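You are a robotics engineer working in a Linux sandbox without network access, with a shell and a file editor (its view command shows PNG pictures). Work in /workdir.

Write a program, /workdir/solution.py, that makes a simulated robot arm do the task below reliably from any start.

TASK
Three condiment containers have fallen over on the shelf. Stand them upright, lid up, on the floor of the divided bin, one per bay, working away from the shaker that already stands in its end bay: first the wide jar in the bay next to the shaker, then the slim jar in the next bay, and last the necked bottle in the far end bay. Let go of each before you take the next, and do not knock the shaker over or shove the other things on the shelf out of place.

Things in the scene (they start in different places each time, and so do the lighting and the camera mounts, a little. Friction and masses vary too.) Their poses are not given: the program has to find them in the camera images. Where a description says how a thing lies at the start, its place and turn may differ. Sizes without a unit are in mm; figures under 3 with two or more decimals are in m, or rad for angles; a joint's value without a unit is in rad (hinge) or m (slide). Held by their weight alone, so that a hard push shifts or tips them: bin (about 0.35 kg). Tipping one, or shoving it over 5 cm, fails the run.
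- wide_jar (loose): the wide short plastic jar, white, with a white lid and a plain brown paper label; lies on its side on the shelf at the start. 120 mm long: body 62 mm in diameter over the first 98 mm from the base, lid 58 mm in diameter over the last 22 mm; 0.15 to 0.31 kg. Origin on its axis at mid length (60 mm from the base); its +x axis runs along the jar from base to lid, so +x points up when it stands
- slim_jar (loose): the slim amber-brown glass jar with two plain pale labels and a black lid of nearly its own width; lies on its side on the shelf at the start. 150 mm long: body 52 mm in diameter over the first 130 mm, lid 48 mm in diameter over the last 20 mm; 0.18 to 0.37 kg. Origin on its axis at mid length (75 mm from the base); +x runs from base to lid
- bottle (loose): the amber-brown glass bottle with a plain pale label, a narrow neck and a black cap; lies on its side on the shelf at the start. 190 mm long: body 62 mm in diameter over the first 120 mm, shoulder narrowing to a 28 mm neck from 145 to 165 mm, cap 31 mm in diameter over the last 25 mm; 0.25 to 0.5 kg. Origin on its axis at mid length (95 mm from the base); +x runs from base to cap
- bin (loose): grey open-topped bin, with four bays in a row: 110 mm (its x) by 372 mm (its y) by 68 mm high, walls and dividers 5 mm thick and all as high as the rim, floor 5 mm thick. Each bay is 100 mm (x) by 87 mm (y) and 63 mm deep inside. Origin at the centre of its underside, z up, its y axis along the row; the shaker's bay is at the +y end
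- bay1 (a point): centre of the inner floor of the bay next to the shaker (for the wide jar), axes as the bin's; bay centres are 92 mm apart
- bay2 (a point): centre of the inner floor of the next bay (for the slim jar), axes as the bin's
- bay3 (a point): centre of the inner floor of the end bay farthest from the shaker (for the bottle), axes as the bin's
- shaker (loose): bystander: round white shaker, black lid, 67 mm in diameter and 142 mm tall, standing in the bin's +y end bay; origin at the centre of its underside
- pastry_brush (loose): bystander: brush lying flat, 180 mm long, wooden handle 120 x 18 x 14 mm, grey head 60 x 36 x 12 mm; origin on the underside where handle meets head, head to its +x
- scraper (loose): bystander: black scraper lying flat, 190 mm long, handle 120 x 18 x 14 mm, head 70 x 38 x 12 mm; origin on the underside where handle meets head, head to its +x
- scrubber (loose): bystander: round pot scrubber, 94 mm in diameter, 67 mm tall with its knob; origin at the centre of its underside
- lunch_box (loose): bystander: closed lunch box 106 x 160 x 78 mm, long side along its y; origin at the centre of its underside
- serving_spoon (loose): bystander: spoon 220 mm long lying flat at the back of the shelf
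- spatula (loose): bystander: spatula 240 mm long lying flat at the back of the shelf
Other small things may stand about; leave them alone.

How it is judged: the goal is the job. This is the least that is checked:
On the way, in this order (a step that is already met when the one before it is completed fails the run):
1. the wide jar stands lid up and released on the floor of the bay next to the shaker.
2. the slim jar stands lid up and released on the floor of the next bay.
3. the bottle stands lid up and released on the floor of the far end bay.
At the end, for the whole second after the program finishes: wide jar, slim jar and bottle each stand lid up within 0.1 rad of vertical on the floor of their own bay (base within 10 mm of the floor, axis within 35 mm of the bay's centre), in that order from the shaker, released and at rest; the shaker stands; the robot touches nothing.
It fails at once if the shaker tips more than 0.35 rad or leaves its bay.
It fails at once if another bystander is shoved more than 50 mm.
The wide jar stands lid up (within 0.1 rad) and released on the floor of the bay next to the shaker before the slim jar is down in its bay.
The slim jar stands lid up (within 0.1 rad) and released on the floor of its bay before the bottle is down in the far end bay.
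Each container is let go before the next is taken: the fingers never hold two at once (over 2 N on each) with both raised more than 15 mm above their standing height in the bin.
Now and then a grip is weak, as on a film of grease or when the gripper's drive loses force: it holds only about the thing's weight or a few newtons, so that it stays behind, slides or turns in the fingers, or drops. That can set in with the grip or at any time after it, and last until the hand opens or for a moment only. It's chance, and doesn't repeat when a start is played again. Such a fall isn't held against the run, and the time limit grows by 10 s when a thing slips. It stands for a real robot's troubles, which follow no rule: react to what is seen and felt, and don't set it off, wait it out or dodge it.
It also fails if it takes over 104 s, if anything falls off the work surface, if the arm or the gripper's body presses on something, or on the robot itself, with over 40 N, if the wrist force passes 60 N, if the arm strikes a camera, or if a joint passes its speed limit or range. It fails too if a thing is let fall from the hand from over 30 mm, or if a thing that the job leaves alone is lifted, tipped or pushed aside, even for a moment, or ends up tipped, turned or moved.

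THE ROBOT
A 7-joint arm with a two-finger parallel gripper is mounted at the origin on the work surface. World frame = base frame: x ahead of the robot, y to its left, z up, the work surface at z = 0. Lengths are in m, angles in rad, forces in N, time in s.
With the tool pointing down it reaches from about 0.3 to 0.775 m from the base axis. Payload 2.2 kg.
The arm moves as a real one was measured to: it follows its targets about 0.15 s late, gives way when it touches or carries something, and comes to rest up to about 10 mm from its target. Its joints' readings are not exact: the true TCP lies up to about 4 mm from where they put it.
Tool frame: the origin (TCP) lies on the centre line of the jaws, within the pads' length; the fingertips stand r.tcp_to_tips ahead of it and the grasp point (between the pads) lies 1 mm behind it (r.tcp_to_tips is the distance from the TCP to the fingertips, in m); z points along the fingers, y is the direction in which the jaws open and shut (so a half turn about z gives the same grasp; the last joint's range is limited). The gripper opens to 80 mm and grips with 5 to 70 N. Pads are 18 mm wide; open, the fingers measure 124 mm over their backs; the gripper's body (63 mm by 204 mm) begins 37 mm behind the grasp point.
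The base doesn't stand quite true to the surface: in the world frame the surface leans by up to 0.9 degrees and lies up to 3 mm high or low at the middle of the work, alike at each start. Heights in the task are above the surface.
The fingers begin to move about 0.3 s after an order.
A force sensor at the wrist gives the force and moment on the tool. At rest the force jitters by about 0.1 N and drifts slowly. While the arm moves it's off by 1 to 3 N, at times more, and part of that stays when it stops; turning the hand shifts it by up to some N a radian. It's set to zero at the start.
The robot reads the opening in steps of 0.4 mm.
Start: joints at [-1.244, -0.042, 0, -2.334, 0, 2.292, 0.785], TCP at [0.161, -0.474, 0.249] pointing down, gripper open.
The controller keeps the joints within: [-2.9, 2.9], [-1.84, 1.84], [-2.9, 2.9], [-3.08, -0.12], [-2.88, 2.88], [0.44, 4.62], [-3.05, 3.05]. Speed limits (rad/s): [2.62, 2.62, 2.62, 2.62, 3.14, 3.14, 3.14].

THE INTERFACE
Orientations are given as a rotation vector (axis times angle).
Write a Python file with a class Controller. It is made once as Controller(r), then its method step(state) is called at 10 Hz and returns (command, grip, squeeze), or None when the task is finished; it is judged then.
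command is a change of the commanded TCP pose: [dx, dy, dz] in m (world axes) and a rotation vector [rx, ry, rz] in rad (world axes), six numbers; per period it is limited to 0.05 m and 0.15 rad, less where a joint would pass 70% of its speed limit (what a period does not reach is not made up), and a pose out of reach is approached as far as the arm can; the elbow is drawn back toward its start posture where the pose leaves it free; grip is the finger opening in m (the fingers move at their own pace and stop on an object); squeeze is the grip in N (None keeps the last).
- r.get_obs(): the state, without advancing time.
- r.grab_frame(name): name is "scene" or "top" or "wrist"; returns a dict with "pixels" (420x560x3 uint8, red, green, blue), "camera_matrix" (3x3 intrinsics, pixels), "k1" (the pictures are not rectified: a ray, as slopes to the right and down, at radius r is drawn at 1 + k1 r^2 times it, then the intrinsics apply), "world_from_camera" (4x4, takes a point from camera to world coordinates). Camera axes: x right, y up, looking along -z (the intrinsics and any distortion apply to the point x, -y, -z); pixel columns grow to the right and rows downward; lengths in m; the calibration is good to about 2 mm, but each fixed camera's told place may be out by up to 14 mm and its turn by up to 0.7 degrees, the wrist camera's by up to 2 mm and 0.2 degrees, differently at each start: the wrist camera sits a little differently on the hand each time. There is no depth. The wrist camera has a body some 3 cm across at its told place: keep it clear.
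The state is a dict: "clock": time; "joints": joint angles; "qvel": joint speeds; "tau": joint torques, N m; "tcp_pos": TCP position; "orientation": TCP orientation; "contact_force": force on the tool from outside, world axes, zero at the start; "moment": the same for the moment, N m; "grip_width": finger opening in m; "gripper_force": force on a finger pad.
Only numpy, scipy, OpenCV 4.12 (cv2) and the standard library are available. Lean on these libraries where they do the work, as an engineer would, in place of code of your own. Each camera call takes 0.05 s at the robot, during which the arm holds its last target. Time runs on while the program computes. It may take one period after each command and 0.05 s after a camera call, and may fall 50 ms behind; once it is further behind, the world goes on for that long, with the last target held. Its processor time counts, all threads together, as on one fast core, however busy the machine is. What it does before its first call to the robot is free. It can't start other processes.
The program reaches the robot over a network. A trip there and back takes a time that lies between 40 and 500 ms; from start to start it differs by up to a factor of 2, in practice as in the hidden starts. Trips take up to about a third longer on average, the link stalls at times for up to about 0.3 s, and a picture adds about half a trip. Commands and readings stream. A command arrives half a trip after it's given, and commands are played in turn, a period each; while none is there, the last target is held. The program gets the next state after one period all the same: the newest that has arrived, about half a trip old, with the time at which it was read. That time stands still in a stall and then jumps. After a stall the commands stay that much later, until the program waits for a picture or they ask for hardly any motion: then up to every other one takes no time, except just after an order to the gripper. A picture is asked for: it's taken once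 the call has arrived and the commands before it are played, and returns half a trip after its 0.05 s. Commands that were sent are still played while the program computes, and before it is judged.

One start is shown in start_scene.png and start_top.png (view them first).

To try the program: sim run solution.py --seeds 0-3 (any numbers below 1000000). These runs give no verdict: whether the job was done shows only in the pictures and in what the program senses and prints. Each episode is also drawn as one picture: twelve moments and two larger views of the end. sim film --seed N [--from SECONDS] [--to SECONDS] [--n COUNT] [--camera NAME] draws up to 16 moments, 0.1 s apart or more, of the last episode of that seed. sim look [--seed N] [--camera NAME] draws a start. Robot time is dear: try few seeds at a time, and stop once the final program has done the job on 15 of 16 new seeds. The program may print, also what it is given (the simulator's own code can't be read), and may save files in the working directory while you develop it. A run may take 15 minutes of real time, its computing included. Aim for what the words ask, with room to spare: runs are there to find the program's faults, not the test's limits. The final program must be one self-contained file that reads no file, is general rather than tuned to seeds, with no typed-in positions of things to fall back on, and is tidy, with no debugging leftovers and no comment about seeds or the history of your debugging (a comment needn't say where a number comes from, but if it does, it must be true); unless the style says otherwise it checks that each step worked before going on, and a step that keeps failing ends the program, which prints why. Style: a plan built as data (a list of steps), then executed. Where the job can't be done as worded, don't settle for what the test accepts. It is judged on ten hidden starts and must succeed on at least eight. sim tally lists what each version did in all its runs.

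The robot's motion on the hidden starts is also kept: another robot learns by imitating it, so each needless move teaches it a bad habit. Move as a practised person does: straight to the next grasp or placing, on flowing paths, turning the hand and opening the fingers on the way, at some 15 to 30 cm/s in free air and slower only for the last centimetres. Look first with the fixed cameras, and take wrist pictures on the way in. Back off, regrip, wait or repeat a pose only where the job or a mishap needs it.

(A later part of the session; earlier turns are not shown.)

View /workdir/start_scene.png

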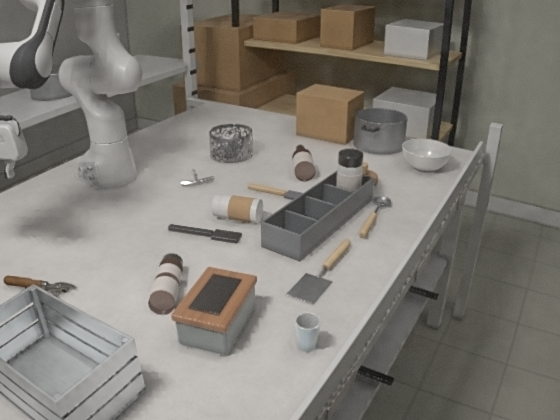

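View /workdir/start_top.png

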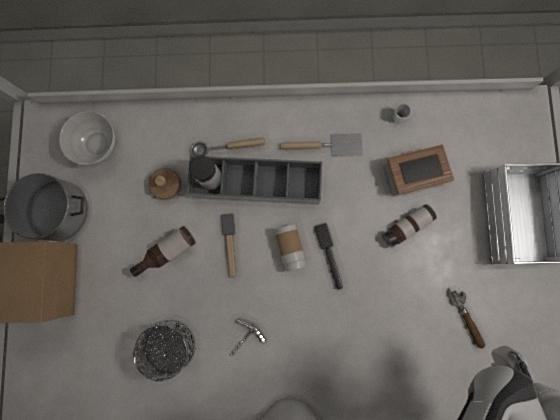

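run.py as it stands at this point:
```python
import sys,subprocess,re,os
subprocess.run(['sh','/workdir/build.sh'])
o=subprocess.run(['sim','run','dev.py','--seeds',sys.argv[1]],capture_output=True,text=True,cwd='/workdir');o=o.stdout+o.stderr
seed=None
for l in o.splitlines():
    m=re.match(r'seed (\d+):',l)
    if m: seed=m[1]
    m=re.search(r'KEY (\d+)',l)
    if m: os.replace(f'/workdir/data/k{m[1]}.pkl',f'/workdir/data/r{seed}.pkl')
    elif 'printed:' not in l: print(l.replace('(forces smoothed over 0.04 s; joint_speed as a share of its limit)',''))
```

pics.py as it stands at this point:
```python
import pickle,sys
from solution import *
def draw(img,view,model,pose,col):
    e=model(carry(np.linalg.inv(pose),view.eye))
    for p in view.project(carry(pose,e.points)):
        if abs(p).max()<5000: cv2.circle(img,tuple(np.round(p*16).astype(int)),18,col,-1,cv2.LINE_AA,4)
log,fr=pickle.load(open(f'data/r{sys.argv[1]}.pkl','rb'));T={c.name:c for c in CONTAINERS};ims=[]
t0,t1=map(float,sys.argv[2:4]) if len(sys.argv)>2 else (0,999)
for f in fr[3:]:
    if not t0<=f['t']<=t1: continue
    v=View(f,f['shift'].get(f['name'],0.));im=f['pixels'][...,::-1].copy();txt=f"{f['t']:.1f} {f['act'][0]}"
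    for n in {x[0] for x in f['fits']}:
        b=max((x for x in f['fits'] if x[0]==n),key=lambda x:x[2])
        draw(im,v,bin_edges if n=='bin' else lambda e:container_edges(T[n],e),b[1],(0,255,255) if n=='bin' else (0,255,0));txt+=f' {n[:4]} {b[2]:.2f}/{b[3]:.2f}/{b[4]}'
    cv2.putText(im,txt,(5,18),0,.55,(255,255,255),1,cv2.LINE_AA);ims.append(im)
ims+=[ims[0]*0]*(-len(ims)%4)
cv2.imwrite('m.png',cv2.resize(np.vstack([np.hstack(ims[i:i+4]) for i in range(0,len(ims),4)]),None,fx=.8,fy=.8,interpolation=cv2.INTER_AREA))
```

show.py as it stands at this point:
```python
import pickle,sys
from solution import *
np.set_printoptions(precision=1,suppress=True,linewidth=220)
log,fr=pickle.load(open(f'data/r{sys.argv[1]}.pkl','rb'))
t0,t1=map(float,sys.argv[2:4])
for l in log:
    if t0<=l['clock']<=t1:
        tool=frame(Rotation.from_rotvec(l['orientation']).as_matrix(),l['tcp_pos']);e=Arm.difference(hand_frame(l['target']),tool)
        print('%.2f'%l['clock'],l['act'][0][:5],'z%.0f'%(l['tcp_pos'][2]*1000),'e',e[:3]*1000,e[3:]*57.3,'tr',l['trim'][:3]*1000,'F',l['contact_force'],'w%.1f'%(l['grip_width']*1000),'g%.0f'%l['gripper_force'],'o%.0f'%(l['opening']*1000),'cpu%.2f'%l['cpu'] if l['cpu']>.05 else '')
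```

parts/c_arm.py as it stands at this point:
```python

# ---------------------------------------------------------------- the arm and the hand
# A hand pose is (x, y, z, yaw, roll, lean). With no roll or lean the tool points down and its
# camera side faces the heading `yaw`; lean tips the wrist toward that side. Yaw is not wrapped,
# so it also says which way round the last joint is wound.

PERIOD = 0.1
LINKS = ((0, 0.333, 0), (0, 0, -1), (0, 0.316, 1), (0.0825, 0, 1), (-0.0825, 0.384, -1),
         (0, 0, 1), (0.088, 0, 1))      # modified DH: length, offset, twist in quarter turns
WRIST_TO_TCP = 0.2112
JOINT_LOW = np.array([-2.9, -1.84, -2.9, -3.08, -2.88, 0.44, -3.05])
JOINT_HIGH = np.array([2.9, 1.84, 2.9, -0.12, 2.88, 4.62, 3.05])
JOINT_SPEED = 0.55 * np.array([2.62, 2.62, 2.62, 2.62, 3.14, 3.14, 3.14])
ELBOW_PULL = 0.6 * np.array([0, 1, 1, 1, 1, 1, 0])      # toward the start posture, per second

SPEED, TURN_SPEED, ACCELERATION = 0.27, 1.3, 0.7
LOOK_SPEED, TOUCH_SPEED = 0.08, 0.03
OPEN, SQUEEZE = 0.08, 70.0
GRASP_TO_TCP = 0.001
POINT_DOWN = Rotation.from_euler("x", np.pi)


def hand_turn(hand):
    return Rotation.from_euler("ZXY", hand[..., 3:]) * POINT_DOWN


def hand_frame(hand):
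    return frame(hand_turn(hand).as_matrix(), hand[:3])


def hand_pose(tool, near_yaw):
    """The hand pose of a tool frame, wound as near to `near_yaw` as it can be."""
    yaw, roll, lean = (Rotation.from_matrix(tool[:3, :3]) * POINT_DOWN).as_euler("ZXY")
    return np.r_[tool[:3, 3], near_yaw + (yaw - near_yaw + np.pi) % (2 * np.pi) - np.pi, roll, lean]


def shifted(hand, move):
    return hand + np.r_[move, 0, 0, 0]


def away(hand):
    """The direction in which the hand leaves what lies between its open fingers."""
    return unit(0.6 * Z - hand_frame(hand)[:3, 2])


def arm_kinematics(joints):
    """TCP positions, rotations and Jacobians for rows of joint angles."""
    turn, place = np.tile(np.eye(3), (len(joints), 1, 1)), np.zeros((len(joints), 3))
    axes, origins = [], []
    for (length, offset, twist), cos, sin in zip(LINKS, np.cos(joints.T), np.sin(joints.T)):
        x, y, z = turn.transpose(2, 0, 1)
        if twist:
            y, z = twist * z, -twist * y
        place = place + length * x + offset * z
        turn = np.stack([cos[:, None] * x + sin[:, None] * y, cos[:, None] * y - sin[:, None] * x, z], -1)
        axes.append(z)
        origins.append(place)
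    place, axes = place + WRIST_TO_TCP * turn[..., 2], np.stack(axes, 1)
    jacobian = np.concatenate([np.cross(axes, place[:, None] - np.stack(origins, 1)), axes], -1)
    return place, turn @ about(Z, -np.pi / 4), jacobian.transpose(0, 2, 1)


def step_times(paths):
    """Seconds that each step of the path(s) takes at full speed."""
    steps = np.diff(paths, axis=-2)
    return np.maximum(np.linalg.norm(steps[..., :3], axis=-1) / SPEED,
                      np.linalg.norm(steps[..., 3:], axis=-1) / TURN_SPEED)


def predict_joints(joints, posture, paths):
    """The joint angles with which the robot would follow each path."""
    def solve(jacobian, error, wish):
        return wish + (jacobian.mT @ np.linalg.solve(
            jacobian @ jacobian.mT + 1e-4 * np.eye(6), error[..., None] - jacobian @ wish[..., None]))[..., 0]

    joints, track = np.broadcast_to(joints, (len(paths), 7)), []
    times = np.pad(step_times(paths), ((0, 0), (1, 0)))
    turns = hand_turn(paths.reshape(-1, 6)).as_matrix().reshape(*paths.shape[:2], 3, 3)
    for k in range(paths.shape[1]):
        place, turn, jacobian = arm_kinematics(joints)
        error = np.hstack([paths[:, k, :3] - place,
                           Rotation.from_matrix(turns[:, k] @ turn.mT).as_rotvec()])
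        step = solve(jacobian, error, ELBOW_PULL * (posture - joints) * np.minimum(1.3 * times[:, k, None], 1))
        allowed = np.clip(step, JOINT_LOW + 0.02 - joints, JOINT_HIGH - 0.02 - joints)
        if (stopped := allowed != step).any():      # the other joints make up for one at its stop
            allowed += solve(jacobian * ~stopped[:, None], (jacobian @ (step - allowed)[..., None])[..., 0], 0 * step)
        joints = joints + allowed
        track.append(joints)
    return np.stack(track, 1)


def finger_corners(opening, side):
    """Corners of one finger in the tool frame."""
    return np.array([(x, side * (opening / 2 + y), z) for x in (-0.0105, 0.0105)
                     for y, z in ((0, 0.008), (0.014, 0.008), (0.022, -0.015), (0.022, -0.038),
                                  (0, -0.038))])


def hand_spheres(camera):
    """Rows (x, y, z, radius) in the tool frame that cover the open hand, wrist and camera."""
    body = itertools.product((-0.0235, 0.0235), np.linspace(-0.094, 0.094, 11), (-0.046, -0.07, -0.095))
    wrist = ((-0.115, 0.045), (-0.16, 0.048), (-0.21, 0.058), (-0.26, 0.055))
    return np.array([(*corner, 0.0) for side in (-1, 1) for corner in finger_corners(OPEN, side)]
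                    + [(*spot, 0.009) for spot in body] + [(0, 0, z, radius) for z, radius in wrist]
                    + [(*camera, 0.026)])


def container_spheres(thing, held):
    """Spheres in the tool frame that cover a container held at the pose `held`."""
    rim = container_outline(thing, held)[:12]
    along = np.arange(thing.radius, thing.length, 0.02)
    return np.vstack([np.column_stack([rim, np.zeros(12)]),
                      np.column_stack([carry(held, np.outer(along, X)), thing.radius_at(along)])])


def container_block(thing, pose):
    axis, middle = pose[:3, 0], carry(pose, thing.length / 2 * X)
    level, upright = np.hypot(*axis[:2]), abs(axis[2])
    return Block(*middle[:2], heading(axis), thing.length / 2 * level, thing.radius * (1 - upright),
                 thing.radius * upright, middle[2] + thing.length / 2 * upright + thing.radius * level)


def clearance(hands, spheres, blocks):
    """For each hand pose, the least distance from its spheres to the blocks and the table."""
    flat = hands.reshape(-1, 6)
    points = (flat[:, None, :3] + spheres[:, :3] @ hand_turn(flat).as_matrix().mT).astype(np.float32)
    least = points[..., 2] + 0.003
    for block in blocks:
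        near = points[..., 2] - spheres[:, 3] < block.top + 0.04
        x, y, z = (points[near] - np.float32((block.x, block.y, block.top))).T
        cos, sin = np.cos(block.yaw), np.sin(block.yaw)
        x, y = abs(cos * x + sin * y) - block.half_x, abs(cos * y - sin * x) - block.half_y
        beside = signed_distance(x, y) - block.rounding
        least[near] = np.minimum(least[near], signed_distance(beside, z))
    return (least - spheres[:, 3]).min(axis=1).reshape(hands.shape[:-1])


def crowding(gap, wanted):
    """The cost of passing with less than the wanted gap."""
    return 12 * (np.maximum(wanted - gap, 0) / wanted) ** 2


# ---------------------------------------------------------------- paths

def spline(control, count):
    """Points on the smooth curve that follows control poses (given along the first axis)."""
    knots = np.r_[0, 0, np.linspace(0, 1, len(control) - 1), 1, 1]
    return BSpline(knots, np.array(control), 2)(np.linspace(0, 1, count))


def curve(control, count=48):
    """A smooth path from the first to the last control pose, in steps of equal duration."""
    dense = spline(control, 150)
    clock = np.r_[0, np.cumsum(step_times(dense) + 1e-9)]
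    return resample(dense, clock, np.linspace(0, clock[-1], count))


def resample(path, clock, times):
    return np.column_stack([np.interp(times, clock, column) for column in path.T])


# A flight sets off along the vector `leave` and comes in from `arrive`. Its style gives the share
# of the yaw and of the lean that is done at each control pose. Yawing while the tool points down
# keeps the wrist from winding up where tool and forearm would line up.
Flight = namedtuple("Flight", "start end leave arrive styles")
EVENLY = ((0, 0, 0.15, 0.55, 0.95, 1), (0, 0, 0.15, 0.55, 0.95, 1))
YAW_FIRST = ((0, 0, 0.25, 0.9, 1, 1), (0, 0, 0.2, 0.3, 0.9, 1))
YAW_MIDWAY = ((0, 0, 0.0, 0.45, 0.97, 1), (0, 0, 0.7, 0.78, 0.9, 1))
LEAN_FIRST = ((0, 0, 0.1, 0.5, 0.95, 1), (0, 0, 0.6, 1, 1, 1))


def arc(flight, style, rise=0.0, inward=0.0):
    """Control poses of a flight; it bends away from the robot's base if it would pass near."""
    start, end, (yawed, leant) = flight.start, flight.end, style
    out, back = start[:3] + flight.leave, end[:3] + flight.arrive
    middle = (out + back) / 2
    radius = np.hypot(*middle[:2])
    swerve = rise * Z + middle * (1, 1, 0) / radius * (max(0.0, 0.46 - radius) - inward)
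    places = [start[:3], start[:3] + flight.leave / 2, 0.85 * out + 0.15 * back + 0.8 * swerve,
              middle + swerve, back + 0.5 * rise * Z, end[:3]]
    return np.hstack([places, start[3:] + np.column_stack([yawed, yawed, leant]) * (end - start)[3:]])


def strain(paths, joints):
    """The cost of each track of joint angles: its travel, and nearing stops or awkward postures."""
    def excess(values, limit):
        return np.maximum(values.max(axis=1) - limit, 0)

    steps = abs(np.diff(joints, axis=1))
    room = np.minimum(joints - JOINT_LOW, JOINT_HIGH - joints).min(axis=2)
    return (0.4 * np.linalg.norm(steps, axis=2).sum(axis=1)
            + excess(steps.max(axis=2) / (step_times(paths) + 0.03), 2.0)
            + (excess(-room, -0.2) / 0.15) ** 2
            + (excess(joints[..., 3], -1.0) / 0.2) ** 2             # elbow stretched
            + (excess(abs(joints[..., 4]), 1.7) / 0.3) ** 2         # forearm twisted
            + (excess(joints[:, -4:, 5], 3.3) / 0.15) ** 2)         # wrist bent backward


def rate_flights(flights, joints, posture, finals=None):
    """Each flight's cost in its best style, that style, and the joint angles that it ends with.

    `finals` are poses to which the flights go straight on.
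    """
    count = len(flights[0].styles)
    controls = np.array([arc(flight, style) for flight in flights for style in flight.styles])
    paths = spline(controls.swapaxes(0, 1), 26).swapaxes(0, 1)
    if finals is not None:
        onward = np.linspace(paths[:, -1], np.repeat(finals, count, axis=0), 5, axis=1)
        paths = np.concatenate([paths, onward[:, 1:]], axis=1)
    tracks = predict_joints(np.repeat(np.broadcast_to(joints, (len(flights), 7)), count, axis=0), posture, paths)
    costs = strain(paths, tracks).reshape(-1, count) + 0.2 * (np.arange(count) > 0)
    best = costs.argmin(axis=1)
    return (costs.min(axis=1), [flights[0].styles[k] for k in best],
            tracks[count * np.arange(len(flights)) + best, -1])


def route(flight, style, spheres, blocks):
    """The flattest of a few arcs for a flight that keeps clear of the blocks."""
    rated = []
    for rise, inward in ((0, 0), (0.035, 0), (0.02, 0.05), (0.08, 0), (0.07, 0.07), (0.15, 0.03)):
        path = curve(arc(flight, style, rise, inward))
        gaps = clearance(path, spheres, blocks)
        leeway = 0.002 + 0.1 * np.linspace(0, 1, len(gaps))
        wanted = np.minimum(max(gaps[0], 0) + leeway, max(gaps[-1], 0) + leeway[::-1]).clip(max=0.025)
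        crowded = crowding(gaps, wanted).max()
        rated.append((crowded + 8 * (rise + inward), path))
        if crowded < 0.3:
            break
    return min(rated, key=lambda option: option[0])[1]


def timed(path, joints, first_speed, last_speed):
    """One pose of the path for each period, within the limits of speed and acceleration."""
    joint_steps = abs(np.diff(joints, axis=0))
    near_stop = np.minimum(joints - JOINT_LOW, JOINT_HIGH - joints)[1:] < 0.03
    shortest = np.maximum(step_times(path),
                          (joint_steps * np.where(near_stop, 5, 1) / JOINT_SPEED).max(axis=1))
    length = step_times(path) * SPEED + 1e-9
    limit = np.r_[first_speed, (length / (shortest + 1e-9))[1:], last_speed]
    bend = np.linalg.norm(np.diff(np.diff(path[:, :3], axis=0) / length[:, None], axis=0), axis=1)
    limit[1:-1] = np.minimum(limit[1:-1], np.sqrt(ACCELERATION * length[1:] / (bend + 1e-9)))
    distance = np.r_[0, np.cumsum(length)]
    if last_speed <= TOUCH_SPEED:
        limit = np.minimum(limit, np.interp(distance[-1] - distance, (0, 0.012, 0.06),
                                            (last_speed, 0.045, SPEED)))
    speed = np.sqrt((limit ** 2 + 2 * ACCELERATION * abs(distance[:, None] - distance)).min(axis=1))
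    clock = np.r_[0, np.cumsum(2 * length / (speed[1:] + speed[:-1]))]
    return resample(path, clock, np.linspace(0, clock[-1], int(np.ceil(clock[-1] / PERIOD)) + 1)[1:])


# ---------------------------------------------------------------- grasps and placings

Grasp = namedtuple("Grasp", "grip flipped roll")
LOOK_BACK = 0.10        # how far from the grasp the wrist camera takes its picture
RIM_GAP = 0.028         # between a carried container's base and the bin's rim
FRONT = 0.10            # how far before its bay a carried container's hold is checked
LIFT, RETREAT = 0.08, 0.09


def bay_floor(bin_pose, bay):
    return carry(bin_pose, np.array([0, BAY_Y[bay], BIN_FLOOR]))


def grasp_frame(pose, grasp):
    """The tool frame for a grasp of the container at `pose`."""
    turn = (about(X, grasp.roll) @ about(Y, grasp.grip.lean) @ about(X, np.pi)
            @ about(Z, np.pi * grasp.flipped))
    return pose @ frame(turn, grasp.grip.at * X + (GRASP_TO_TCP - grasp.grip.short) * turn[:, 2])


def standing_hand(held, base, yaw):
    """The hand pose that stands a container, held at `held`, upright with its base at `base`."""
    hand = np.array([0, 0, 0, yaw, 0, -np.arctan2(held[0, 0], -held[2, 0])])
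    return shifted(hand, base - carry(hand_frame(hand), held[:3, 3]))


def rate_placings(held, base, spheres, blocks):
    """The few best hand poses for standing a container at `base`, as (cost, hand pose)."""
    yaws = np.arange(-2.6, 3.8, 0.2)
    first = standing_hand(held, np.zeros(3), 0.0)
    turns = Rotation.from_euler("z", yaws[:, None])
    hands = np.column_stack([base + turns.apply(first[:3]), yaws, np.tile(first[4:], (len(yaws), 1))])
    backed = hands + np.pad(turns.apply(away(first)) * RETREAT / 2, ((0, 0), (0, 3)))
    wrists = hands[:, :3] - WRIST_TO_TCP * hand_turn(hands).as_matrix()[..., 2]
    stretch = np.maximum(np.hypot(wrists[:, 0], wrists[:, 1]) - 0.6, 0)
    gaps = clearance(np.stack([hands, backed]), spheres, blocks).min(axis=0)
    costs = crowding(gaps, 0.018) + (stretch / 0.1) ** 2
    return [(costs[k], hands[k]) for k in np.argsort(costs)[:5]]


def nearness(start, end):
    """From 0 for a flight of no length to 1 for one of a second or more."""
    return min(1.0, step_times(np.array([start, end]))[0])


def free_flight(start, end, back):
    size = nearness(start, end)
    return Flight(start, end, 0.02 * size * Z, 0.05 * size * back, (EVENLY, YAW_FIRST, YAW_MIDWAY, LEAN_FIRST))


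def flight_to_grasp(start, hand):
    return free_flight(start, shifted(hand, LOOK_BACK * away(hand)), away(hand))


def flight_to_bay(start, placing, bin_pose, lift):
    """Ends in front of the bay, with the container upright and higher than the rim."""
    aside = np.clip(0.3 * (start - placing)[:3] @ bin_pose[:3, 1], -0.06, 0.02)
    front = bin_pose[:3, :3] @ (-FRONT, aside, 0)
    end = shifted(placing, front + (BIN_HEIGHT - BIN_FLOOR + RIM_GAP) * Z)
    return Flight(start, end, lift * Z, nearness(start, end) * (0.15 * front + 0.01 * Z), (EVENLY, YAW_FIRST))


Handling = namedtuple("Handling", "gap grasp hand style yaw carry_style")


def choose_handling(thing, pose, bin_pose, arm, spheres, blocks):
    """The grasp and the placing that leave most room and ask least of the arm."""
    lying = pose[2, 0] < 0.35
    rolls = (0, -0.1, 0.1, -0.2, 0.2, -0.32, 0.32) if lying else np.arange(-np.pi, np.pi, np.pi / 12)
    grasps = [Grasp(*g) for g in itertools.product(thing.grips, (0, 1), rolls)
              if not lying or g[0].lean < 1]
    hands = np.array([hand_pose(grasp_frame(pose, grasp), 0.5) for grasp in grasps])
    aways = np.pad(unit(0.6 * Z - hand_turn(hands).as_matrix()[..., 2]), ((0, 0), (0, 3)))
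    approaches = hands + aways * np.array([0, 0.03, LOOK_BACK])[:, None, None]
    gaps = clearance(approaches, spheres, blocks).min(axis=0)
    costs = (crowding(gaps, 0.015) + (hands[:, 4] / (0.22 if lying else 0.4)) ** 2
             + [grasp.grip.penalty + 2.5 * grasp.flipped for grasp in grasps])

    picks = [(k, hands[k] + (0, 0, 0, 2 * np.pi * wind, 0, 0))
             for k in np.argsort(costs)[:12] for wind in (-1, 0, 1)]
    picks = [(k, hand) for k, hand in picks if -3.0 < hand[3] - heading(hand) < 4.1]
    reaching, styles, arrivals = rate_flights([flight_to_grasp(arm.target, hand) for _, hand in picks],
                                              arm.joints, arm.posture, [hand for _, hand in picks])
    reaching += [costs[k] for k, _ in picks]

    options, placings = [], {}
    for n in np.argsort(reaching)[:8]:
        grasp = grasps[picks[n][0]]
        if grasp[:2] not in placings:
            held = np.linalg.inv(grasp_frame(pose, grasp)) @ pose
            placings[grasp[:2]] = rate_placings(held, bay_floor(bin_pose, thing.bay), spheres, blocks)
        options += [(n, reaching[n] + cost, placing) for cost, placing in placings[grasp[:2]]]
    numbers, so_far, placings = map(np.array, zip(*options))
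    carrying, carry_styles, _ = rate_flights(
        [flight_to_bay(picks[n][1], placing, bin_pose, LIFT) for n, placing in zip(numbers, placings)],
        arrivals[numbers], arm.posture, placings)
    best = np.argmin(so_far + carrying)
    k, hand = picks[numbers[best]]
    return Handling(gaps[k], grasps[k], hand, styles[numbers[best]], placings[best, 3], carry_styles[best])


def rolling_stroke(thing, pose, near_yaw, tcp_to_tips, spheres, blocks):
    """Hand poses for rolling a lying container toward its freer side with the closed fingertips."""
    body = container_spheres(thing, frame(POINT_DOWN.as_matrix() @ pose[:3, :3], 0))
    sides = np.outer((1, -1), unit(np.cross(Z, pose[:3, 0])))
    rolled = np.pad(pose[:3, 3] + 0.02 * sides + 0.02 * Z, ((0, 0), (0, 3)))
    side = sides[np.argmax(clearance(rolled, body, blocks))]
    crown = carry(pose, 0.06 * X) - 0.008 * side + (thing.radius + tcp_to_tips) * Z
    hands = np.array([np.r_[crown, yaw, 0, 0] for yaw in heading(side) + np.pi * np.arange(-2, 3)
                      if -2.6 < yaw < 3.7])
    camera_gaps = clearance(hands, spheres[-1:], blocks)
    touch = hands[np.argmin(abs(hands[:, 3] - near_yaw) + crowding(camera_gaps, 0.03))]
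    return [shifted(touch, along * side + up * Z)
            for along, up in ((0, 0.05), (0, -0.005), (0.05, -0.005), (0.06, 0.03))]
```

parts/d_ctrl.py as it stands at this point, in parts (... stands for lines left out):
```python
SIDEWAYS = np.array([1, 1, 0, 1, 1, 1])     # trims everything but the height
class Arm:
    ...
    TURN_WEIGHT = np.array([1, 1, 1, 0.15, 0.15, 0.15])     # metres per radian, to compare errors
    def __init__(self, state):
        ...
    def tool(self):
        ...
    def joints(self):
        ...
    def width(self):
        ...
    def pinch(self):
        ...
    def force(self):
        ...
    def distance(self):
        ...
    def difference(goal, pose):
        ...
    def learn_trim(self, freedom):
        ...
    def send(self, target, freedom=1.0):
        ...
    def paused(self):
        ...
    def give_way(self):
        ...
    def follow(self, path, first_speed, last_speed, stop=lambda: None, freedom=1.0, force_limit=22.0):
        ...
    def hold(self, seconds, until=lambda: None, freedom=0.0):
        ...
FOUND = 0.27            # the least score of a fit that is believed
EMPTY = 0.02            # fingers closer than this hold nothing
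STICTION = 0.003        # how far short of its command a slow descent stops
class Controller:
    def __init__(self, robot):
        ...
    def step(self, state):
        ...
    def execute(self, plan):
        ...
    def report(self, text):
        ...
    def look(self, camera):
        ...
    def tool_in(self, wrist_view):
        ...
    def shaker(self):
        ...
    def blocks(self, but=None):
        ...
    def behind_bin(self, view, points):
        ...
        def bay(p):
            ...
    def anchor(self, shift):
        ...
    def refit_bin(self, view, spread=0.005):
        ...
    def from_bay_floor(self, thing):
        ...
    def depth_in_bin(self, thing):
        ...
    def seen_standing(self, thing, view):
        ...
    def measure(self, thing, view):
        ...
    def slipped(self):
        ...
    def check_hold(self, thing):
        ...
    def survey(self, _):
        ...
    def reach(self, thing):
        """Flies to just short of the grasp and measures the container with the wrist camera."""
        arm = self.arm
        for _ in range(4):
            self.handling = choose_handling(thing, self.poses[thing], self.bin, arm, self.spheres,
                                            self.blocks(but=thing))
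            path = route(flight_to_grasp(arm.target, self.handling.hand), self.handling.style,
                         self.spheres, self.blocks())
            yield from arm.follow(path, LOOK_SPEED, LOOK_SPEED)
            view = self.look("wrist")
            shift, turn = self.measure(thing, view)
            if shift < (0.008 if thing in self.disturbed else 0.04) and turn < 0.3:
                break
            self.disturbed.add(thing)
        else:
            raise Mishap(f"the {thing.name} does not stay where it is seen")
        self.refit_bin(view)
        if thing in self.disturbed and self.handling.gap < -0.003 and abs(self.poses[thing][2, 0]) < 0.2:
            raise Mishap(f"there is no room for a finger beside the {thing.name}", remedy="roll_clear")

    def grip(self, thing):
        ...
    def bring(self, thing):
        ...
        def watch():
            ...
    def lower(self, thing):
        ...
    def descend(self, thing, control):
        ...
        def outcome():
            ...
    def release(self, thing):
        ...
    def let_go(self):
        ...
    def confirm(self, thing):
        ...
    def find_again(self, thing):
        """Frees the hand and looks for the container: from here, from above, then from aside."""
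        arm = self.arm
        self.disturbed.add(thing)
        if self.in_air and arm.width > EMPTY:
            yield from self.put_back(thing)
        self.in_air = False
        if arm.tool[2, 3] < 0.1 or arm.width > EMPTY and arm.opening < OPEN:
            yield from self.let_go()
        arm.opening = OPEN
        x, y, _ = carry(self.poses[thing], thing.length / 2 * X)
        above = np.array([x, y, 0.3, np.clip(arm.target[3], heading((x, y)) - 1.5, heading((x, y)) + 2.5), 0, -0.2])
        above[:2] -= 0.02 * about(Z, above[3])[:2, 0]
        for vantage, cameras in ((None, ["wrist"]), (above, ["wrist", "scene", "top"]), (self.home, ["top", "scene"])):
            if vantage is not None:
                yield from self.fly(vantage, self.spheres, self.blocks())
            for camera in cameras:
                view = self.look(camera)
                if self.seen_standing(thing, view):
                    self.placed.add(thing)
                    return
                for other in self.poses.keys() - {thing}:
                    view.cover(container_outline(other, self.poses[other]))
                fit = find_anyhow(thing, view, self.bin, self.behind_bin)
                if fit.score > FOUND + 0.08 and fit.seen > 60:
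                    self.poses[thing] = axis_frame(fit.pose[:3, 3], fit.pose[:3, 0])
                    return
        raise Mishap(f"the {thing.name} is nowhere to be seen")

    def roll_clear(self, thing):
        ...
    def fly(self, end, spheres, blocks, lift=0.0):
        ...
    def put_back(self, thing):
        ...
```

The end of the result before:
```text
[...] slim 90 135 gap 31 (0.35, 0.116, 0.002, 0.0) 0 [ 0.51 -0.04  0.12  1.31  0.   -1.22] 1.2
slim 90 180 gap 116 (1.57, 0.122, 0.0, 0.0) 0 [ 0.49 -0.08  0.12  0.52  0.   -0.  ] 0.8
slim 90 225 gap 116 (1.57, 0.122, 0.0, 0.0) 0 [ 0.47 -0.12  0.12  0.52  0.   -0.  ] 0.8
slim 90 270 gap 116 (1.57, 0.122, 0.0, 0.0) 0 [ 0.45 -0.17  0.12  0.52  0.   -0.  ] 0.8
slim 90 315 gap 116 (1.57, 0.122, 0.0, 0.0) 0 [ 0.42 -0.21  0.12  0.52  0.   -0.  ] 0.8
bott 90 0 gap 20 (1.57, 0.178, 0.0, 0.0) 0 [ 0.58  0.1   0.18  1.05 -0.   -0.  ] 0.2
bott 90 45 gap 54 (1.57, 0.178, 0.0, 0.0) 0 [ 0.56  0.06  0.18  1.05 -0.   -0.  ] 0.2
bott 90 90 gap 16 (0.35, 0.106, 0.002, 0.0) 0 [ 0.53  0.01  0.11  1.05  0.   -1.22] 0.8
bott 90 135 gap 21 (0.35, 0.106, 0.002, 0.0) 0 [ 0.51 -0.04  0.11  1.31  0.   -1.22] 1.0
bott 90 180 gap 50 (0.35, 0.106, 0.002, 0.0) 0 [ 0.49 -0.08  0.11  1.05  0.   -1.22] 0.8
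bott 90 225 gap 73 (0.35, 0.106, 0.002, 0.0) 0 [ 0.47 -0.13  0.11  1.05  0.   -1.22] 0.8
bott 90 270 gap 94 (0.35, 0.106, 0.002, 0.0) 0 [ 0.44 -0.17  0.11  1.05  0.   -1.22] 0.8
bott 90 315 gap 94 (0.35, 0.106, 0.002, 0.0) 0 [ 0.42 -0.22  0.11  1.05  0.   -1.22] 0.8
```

```bash
cd /workdir && python3 - <<'E'
def sub(p,pairs):
    s=open(p).read()
    for a,b in pairs:
        assert s.count(a)==1,(p,a,s.count(a)); s=s.replace(a,b)
    open(p,'w').write(s)
sub('parts/c_arm.py',[('''    return unit(0.6 * Z - hand_frame(hand)[:3, 2])''','''    across, _, ahead = np.moveaxis(hand_turn(hand).as_matrix(), -1, 0)
    return unit(0.6 * (across * across[..., 2:] + ahead * ahead[..., 2:]) - ahead)'''),
('''    aways = np.pad(unit(0.6 * Z - hand_turn(hands).as_matrix()[..., 2]), ((0, 0), (0, 3)))
''','''    aways = np.pad(away(hands), ((0, 0), (0, 3)))
''')])
sub('parts/d_ctrl.py',[('''        if thing in self.disturbed and self.handling.gap < -0.003 and abs(self.poses[thing][2, 0]) < 0.2:
            raise Mishap(f"there is no room for a finger beside the {thing.name}", remedy="roll_clear")
''','''        if thing in self.disturbed and self.handling.gap < -0.004:
            raise Mishap(f"there is no room for a finger beside the {thing.name}",
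                         remedy="roll_clear" if abs(self.poses[thing][2, 0]) < 0.2 else None)
'''),('''is nowhere to be seen")''','''is nowhere to be seen", remedy=None)''')])
E
python3 run.py 34,35
```

```text
seed 34: ran (66.27 s, 2.0 s of it while the program computed)
  peaks : {'wrist_N': 19.93, 'joint_speed': 0.67}
      plan wide jar gap 24.6 (0.35, 0.091, 0.003, 0.0) (0, 0) [0.45 0.26 0.03 3.81 0.   0.35] yaw 1.2
    12.2 s: the wide jar slipped on its way down
    13.0 s: lower failed: the wide jar slipped out of the fingers
      plan slim jar gap 11.1 (0.17, 0.113, 0.001, 1.5) (0, 0.2) [ 0.5  -0.35  0.03 -1.07  0.2   0.17] yaw 1.0
    24.7 s: the slim jar slipped on its way down
    25.4 s: lower failed: the slim jar slipped out of the fingers
      plan slim jar gap 9.3 (0.35, 0.116, 0.002, 0.0) (0, np.float64(0.7853981633974505)) [ 0.69 -0.01  0.09  1.29  0.62 -0.43] yaw 1.0
      plan bottle gap 20.8 (0.35, 0.106, 0.002, 0.0) (0, 0.1) [ 0.47 -0.03  0.03  2.22  0.1   0.35] yaw 0.8
    52.4 s: the bottle slipped on its way down
    53.2 s: lower failed: the bottle slipped out of the fingers
      plan bottle gap 20.3 (1.1, 0.178, 0.0, 1.0) (0, np.float64(-0.2617993877991478)) [ 0.73 -0.07  0.14  0.58 -0.2   0.36] yaw 0.0
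    64.0 s: release failed: the fingers do not let go of the bottle
    64.0 s: all three containers stand in their bays
seed 35: ran (46.83 s, 1.12 s of it while the program computed)
  peaks : {'wrist_N': 6.72, 'joint_speed': 0.54}
      plan wide jar gap 11.0 (0.35, 0.091, 0.003, 0.0) (0, 0.2) [ 0.48  0.24  0.03 -1.73  0.2   0.35] yaw 1.6
    11.3 s: the wide jar slipped on its way down
    12.2 s: lower failed: the wide jar slipped out of the fingers
      plan slim jar gap 19.9 (0.35, 0.116, 0.002, 0.0) (0, 0) [ 0.4  -0.41  0.03 -2.11 -0.    0.35] yaw 1.2
    24.4 s: the slim jar slipped on its way down
    25.1 s: lower failed: the slim jar slipped out of the fingers
      plan bottle gap 10.5 (0.35, 0.106, 0.002, 0.0) (0, -0.2) [ 0.47  0.02  0.03  1.57 -0.2   0.35] yaw 0.8
    34.1 s: the bottle slipped on its way down
    35.0 s: lower failed: the bottle slipped out of the fingers
      plan bottle gap 9.6 (0.35, 0.106, 0.002, 0.0) (0, np.float64(0.26179938779915135)) [ 0.64 -0.1   0.1   0.94  0.19 -0.44] yaw 0.8
    44.9 s: all three containers stand in their bays
seed 34 drawn, picture: /workdir/pics/film_50_34.png
seed 35 drawn, picture: /workdir/pics/film_50_35.png
2 run
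```

View /workdir/pics/film_50_34.png

```bash
cd /workdir && python3 pics.py 34 52 70; python3 show.py 34 57 65 | cut -c1-150;  cat fin.py
```

View /workdir/m.png

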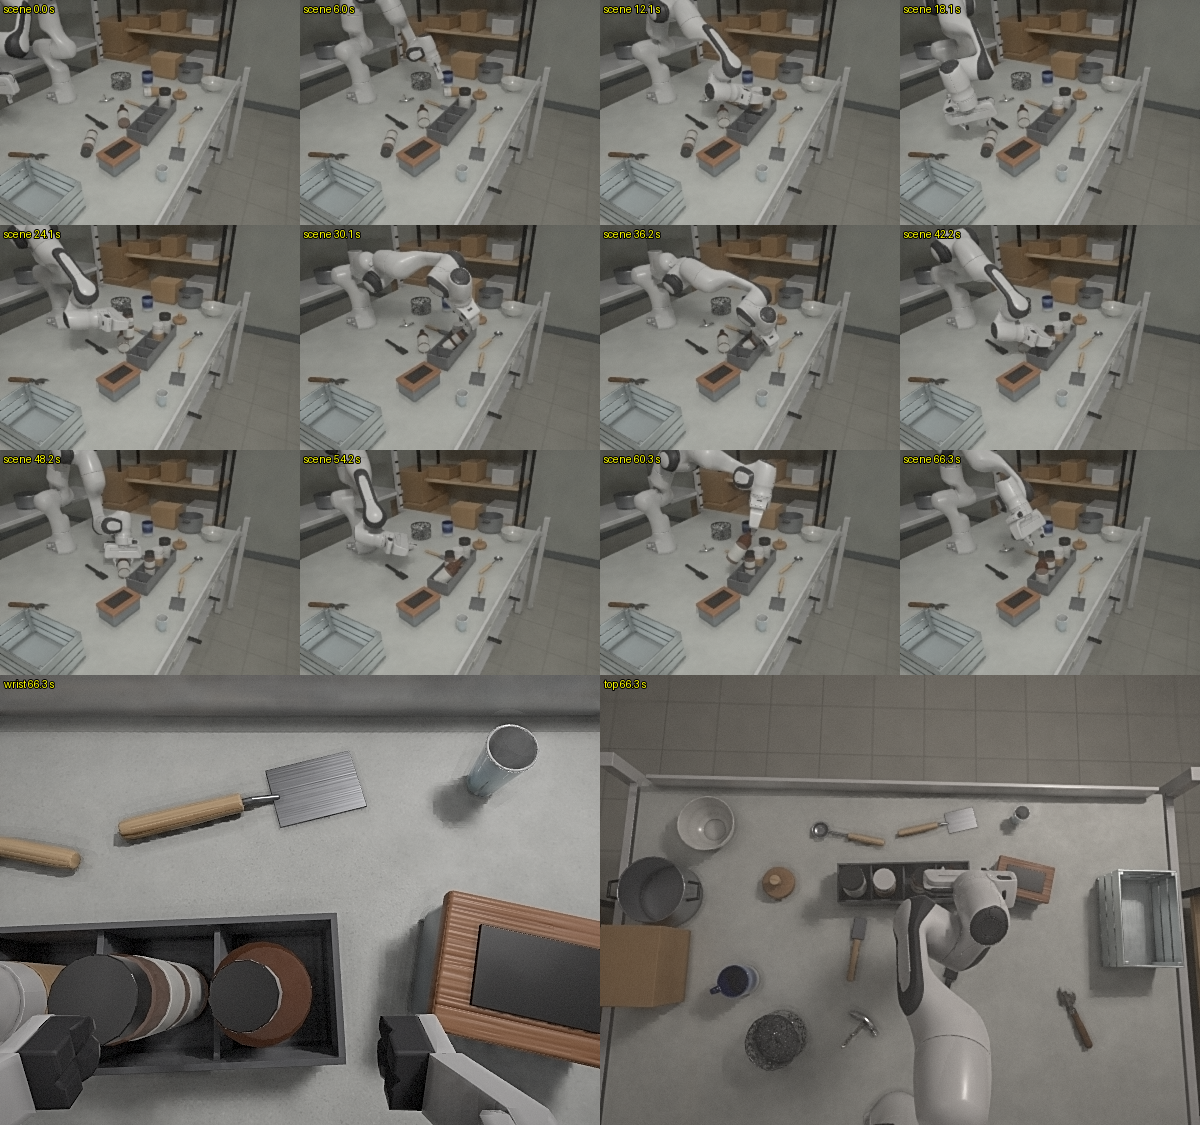

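```text
57.11 grip z215 e [ 12.3 -17.3 -50.3] [-0.9  3.  -4.9] tr [168.9 -43.6  -3. ] F [ 0.5 -0.9 -0. ] w80.1 g0 o80 
57.22 grip z199 e [ 10.1 -15.2 -41.1] [ 0.   1.7 -3.7] tr [170.  -43.9  -3. ] F [ 0.8 -0.  -0.2] w80.1 g0 o80 
57.28 grip z187 e [  8.5 -13.  -32.9] [ 0.5  1.  -3.1] tr [170.6 -44.1  -3. ] F [ 0.2  1.  -1.4] w80.1 g0 o80 
57.33 grip z177 e [  7.4 -11.1 -26.6] [ 0.8  0.6 -2.7] tr [171.1 -44.3  -3. ] F [ 1.1 -1.9 -2.3] w80.1 g0 o80 
57.51 grip z151 e [ 4.1 -2.5 -3.6] [ 1.5 -0.3 -1.6] tr [171.8 -44.1  -3. ] F [ 1.   0.  -2.3] w80.1 g0 o80 
57.61 grip z145 e [ 1.5 -0.2 -0.2] [ 1.8 -0.4 -1.2] tr [172.2 -43.3  -3. ] F [ 0.4 -1.3 -0.7] w80.1 g0 o80 
57.72 grip z143 e [-0.2  0.6  1.1] [ 1.9 -0.4 -1. ] tr [171.9 -42.8  -0.5] F [ 0.6 -0.4 -0.1] w80.1 g0 o80 
57.80 grip z143 e [-0.8  0.6  1. ] [ 2.  -0.4 -0.9] tr [171.7 -42.7  -0. ] F [ 0.2 -0.4  0.4] w80.1 g0 o0 
57.88 grip z142 e [-0.7  1.1  2.5] [ 2.  -0.5 -0.8] tr [171.6 -42.5   0.4] F [ 0.7 -0.6  0.4] w80.1 g0 o0 
58.02 grip z137 e [0.  3.4 7.2] [ 2.1 -0.7 -0.5] tr [171.8 -41.6   1.7] F [ 0.3 -1.1 -0.3] w80.1 g0 o0 
58.11 grip z134 e [ 0.2  4.7 10.2] [ 2.1 -0.8 -0.3] tr [172.  -40.5   3.6] F [ 0.2 -1.3 -1. ] w80.1 g0 o0 
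58.21 grip z134 e [-0.3  5.  10.6] [ 2.  -0.7 -0.1] tr [172.  -40.5   3.6] F [-0.1 -0.6  0. ] w80.1 g0 o0 
58.32 grip z135 e [-1.6  4.8  9. ] [ 1.7 -0.4  0.1] tr [172.  -40.5   3.6] F [-0.3 -0.7 -0.3] w80.1 g0 o0 
58.42 grip z136 e [-2.2  4.6  8.5] [ 1.5 -0.3  0.2] tr [172.  -40.5   3.6] F [ 0.  -0.4  0.2] w79.4 g0 o0 
58.48 grip z136 e [-2.4  4.3  8.4] [ 1.3 -0.2  0.3] tr [172.  -40.5   3.6] F [-0.1 -0.6 -0. ] w74.5 g0 o0 
58.62 grip z137 e [-3.3  3.3  7.6] [ 1.  -0.   0.3] tr [172.  -40.5   3.6] F [-0.2 -0.8  0.1] w62.0 g0 o0 
58.72 grip z137 e [-3.8  2.8  7.2] [0.9 0.1 0.3] tr [172.  -40.5   3.6] F [-0.1 -0.9 -0.1] w51.8 g0 o0 
58.80 grip z137 e [-3.9  2.6  7.2] [0.9 0.1 0.3] tr [172.  -40.5   3.6] F [-0.1 -0.5  0.1] w43.5 g0 o0 
58.92 grip z137 e [-3.8  2.5  7.4] [0.8 0.1 0.4] tr [172.  -40.5   3.6] F [-1.1  0.1  0.9] w31.8 g1 o0 
59.02 bring z137 e [-3.9  2.1 13.9] [0.8 0.1 0.4] tr [170.7 -39.8   6.2] F [-1.4  0.1  1.2] w28.7 g70 o0 
59.09 bring z137 e [-4.1  2.1 26.5] [0.8 0.  0.4] tr [169.8 -39.3   7.9] F [-1.3 -0.1  1.3] w28.7 g70 o0 
59.22 bring z137 e [-5.   1.8 45.9] [ 1.  -0.1  0.3] tr [169.2 -38.9   9. ] F [-1.5  0.   1.3] w28.7 g70 o0 
59.32 bring z137 e [-7.3  1.2 70.9] [ 1.4 -0.6 -0. ] tr [168.9 -38.7   9.8] F [-1.7  0.   1.3] w28.7 g70 o0 
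59.41 bring z137 e [-11.7  -0.1  96.5] [ 2.2 -1.4 -0.6] tr [168.6 -38.6  10.2] F [-1.8 -0.5 -0.5] w28.7 g70 o0 
59.52 bring z139 e [-19.2  -2.2 118.2] [ 3.7 -2.9 -1.5] tr [168.4 -38.4  10.2] F [-1.8 -0.6 -4.6] w28.7 g70 o0 
59.61 bring z147 e [-30.6  -5.5 127. ] [ 5.6 -4.9 -2.9] tr [168.3 -38.3  10.2] F [-0.  -1.5 -6.6] w28.7 g70 o0 
59.71 bring z165 e [-44.8  -9.8 118.5] [ 7.8 -7.1 -4.5] tr [168.1 -38.3  10.2] F [ 1.  -2.1 -6.9] w28.7 g70 o0 
59.80 bring z189 e [-59.1 -14.   98.1] [ 10.4 -10.2  -6.3] tr [167.8 -38.3  10.2] F [-0.4 -0.3 -6.6] w28.7 g70 o0 
59.91 bring z222 e [-72.6 -17.6  64.6] [ 12.4 -13.4  -7.8] tr [167.5 -38.2  10.2] F [ 0.4 -1.6 -3.7] w28.7 g70 o0 
60.02 bring z252 e [-85.2 -19.6  34. ] [ 13.7 -16.4  -9.4] tr [167.  -38.1  10. ] F [ 1.6  0.5 -1.6] w28.7 g70 o0 
60.12 bring z272 e [-94.4 -20.4  13.3] [ 14.1 -20.2 -11. ] tr [166.7 -37.9   9.8] F [ 0.4 -0.1 -4.9] w28.7 g70 o0 
60.20 bring z281 e [-106.3  -21.9    2.3] [ 14.3 -24.  -12.6] tr [166.4 -37.6   9.6] F [ 0.9  0.2 -2.3] w28.7 g70 o0 
60.31 bring z286 e [-116.4  -21.8   -3.7] [ 13.5 -26.5 -13.4] tr [166.2 -37.2   9.5] F [ 0.3 -2.6 -2.2] w28.7 g70 o0 
60.42 bring z284 e [-116.7  -20.9   -4.1] [ 11.9 -27.6 -13.2] tr [165.9 -36.7   9.7] F [-0.2 -0.8 -3.9] w28.7 g70 o0 
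60.50 bring z281 e [-108.   -19.7   -4. ] [ 10.5 -27.6 -12.6] tr [165.8 -36.2   9.9] F [-0.1 -0.6 -3. ] w28.7 g70 o0 
60.61 bring z278 e [-85.  -16.2  -4.4] [  8.4 -25.5 -10.6] tr [165.7 -35.7  10.2] F [ 0.9 -0.6 -4.2] w28.7 g70 o0 
60.71 lower z275 e [-53.8 -12.5  -2.2] [  6.4 -21.7  -7.4] tr [165.7 -35.7  10.2] F [ 1.4  0.5 -5.8] w28.7 g70 o0 cpu0.14
61.28 lower z264 e [28.8 -8.7  8.6] [ 0.9 -6.   4.3] tr [167.8 -37.5  10.2] F [ 0.6  0.3 -3.9] w28.7 g70 o0 
61.38 lower z265 e [ 48.  -11.5   7.6] [ 0.8 -6.4  4.4] tr [169.  -38.6  10.2] F [ 0.1  0.5 -4.3] w28.7 g70 o0 
61.47 lower z265 e [ 71.2 -14.7   7. ] [ 0.8 -6.7  4.5] tr [169.8 -39.2  10.2] F [ 0.1  0.  -4.4] w28.7 g70 o0 
61.56 lower z267 e [ 87.3 -17.5   4.7] [ 0.6 -6.3  4.8] tr [169.6 -39.5  10.2] F [-1.2 -0.5 -4.8] w28.7 g70 o0 
61.67 lower z271 e [ 87.6 -18.3  -3.6] [-0.3 -4.3  4.7] tr [169.6 -39.9  10.2] F [-0.3 -0.3 -3.9] w28.7 g70 o0 
61.77 lower z273 e [ 75.4 -15.6 -13.1] [-0.7 -2.5  4.1] tr [169.6 -39.9  10.2] F [-0.2  0.1 -3.9] w28.7 g70 o0 
61.88 lower z272 e [ 53.3 -11.2 -25.9] [-0.8 -1.1  3.4] tr [169.6 -40.   10.2] F [-0.9 -1.  -2.6] w28.7 g70 o0 
61.96 lower z270 e [ 37.5  -8.4 -43.4] [-0.7 -0.6  3. ] tr [169.6 -40.1  10.2] F [ 1.4  0.7 -3. ] w28.7 g70 o0 
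62.08 lower z264 e [ 18.2  -4.7 -54.4] [-0.4 -0.3  2.6] tr [169.6 -40.2  10.2] F [ 2.5 -0.4 -2.7] w28.7 g70 o0 
62.17 lower z256 e [ 10.1  -3.  -57.6] [-0.4 -0.6  2.5] tr [172.4 -41.   10.2] F [ 1.  -0.7 -4.3] w28.7 g70 o0 
62.28 lower z244 e [  8.1  -2.7 -53.1] [-0.5 -1.   2.3] tr [173.6 -41.4  10.2] F [ 1.4 -0.2 -3.9] w28.7 g70 o0 
62.38 lower z231 e [  7.9  -3.  -44.4] [-0.7 -1.3  2.1] tr [174.2 -41.6  10.2] F [ 0.9 -0.8 -3.2] w28.7 g70 o0 
62.48 lower z211 e [  7.8  -3.4 -28.4] [-0.8 -1.4  1.8] tr [174.6 -41.9  10.2] F [ 1.  -0.6 -5.2] w28.7 g70 o0 
62.58 lower z195 e [  7.4  -3.1 -16.1] [-0.6 -1.3  1.5] tr [175.5 -42.3  10.2] F [ 0.9 -0.2 -4.4] w28.7 g70 o0 
62.68 lower z183 e [ 6.3 -2.1 -7.3] [-0.4 -1.   1.1] tr [176.9 -42.7  10.2] F [ 0.1 -0.4 -6. ] w28.7 g70 o0 
62.77 lower z180 e [ 4.5 -1.3 -5.1] [-0.4 -0.6  0.9] tr [176.9 -42.7  10.2] F [ 0.9  1.2 -1.6] w28.7 g70 o0 
62.88 lower z180 e [ 2.5 -0.9 -6.6] [-0.4 -0.2  0.7] tr [176.9 -42.7  10.2] F [ 0.5  0.1 -2. ] w28.7 g70 o0 
62.98 relea z179 e [ 1.7 -0.9 -6.4] [-0.4  0.2  0.5] tr [176.9 -42.7  10.2] F [0.4 0.5 1.1] w28.7 g70 o80 
63.08 relea z179 e [ 0.6 -1.  -6.2] [-0.4  0.5  0.4] tr [176.9 -42.7  10.2] F [0.7 0.7 2.4] w28.7 g70 o80 
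63.18 relea z179 e [-0.7 -1.  -6. ] [-0.4  0.9  0.3] tr [176.9 -42.7  10.2] F [-0.1  0.4  4.3] w28.7 g70 o80 
63.27 relea z179 e [-1.2 -1.  -6. ] [-0.5  1.1  0.4] tr [176.9 -42.7  10.2] F [-0.6  0.6  5. ] w28.7 g70 o80 
63.38 relea z179 e [-3.3 -0.8 -0.1] [-0.6  1.2  0.4] tr [176.9 -42.7  10.2] F [-0.5  0.5  4.8] w28.7 g70 o80 
63.48 relea z179 e [-7.3 -0.6 12. ] [-0.6  1.2  0.5] tr [176.9 -42.7  10.2] F [-0.5  0.3  4.4] w28.7 g70 o80 
63.57 relea z178 e [-13.1  -1.   31.5] [-0.8  1.2  0.5] tr [176.9 -42.7  10.2] F [1.5 1.4 1. ] w34.0 g0 o80 
63.67 relea z175 e [-20.   -1.4  56.2] [-0.8  1.1  0.5] tr [176.9 -42.7  10.2] F [0.7 0.3 0.3] w43.5 g0 o80 
63.77 relea z175 e [-25.6  -0.1  72.9] [-0.6  1.2  0.4] tr [176.9 -42.7  10.2] F [ 0.9  0.1 -0.5] w54.4 g0 o80 
63.86 relea z179 e [-30.7   1.6  79.9] [-0.4  1.5  0.3] tr [176.9 -42.7  10.2] F [ 0.8  0.5 -1.1] w62.7 g0 o80 
63.97 find_ z192 e [-33.3   4.2  66.3] [0.2 2.6 0.2] tr [176.9 -42.7  10.2] F [0.4 0.4 0.1] w73.3 g0 o80 
import pickle,sys
from solution import *
np.set_printoptions(precision=1,suppress=True,linewidth=220)
c=Controller(None);ims=[]
for s in sys.argv[1:]:
    log,fr=pickle.load(open(f'data/r{s}.pkl','rb'));e=log[-1]['end'];t0=View(fr[0]);t1=View(e['top'])
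    b0=find_bin(t0).pose;b1=fit_edges(bin_edges,b0,[t1],(.003,.003,.0005,.001,.001,.01)).pose;c.bin=b1
    sc=View(e['scene']);sc.pose[:3,3]+=b0[:3,3]-fit_edges(bin_edges,b0,[View(fr[1])],(.015,.015,.004,.005,.005,.012)).pose[:3,3]
    o=f'{s} bin moved {(b1-b0)[:2,3]*1000}'
    for th in CONTAINERS:
        f=fit_container(th,axis_frame(bay_floor(b1,th.bay),Z),[t1,sc],(.008,.008,.002,.003,.003,.01),hides=c.behind_bin)
        o+=f' | {(carry(np.linalg.inv(b1),f.pose[:3,3])-[0,BAY_Y[th.bay],.005])*1000} {f.score:.2f} {int(c.seen_standing(th,sc))}'
    print(o)
    a,b=(cv2.GaussianBlur(x['pixels'][...,::-1],(0,0),.8).astype(int) for x in (fr[0],e['top']))
    ims.append(np.hstack([e['top']['pixels'][90:340,100:480,::-1],np.clip(128+2*(b-a),0,255).astype(np.uint8)[90:340,100:480]]))
ims+=[ims[0]*0]*(len(ims)%2)
cv2.imwrite('m.png',np.vstack([np.hstack(ims[i:i+2]) for i in range(0,len(ims),2)]))
```

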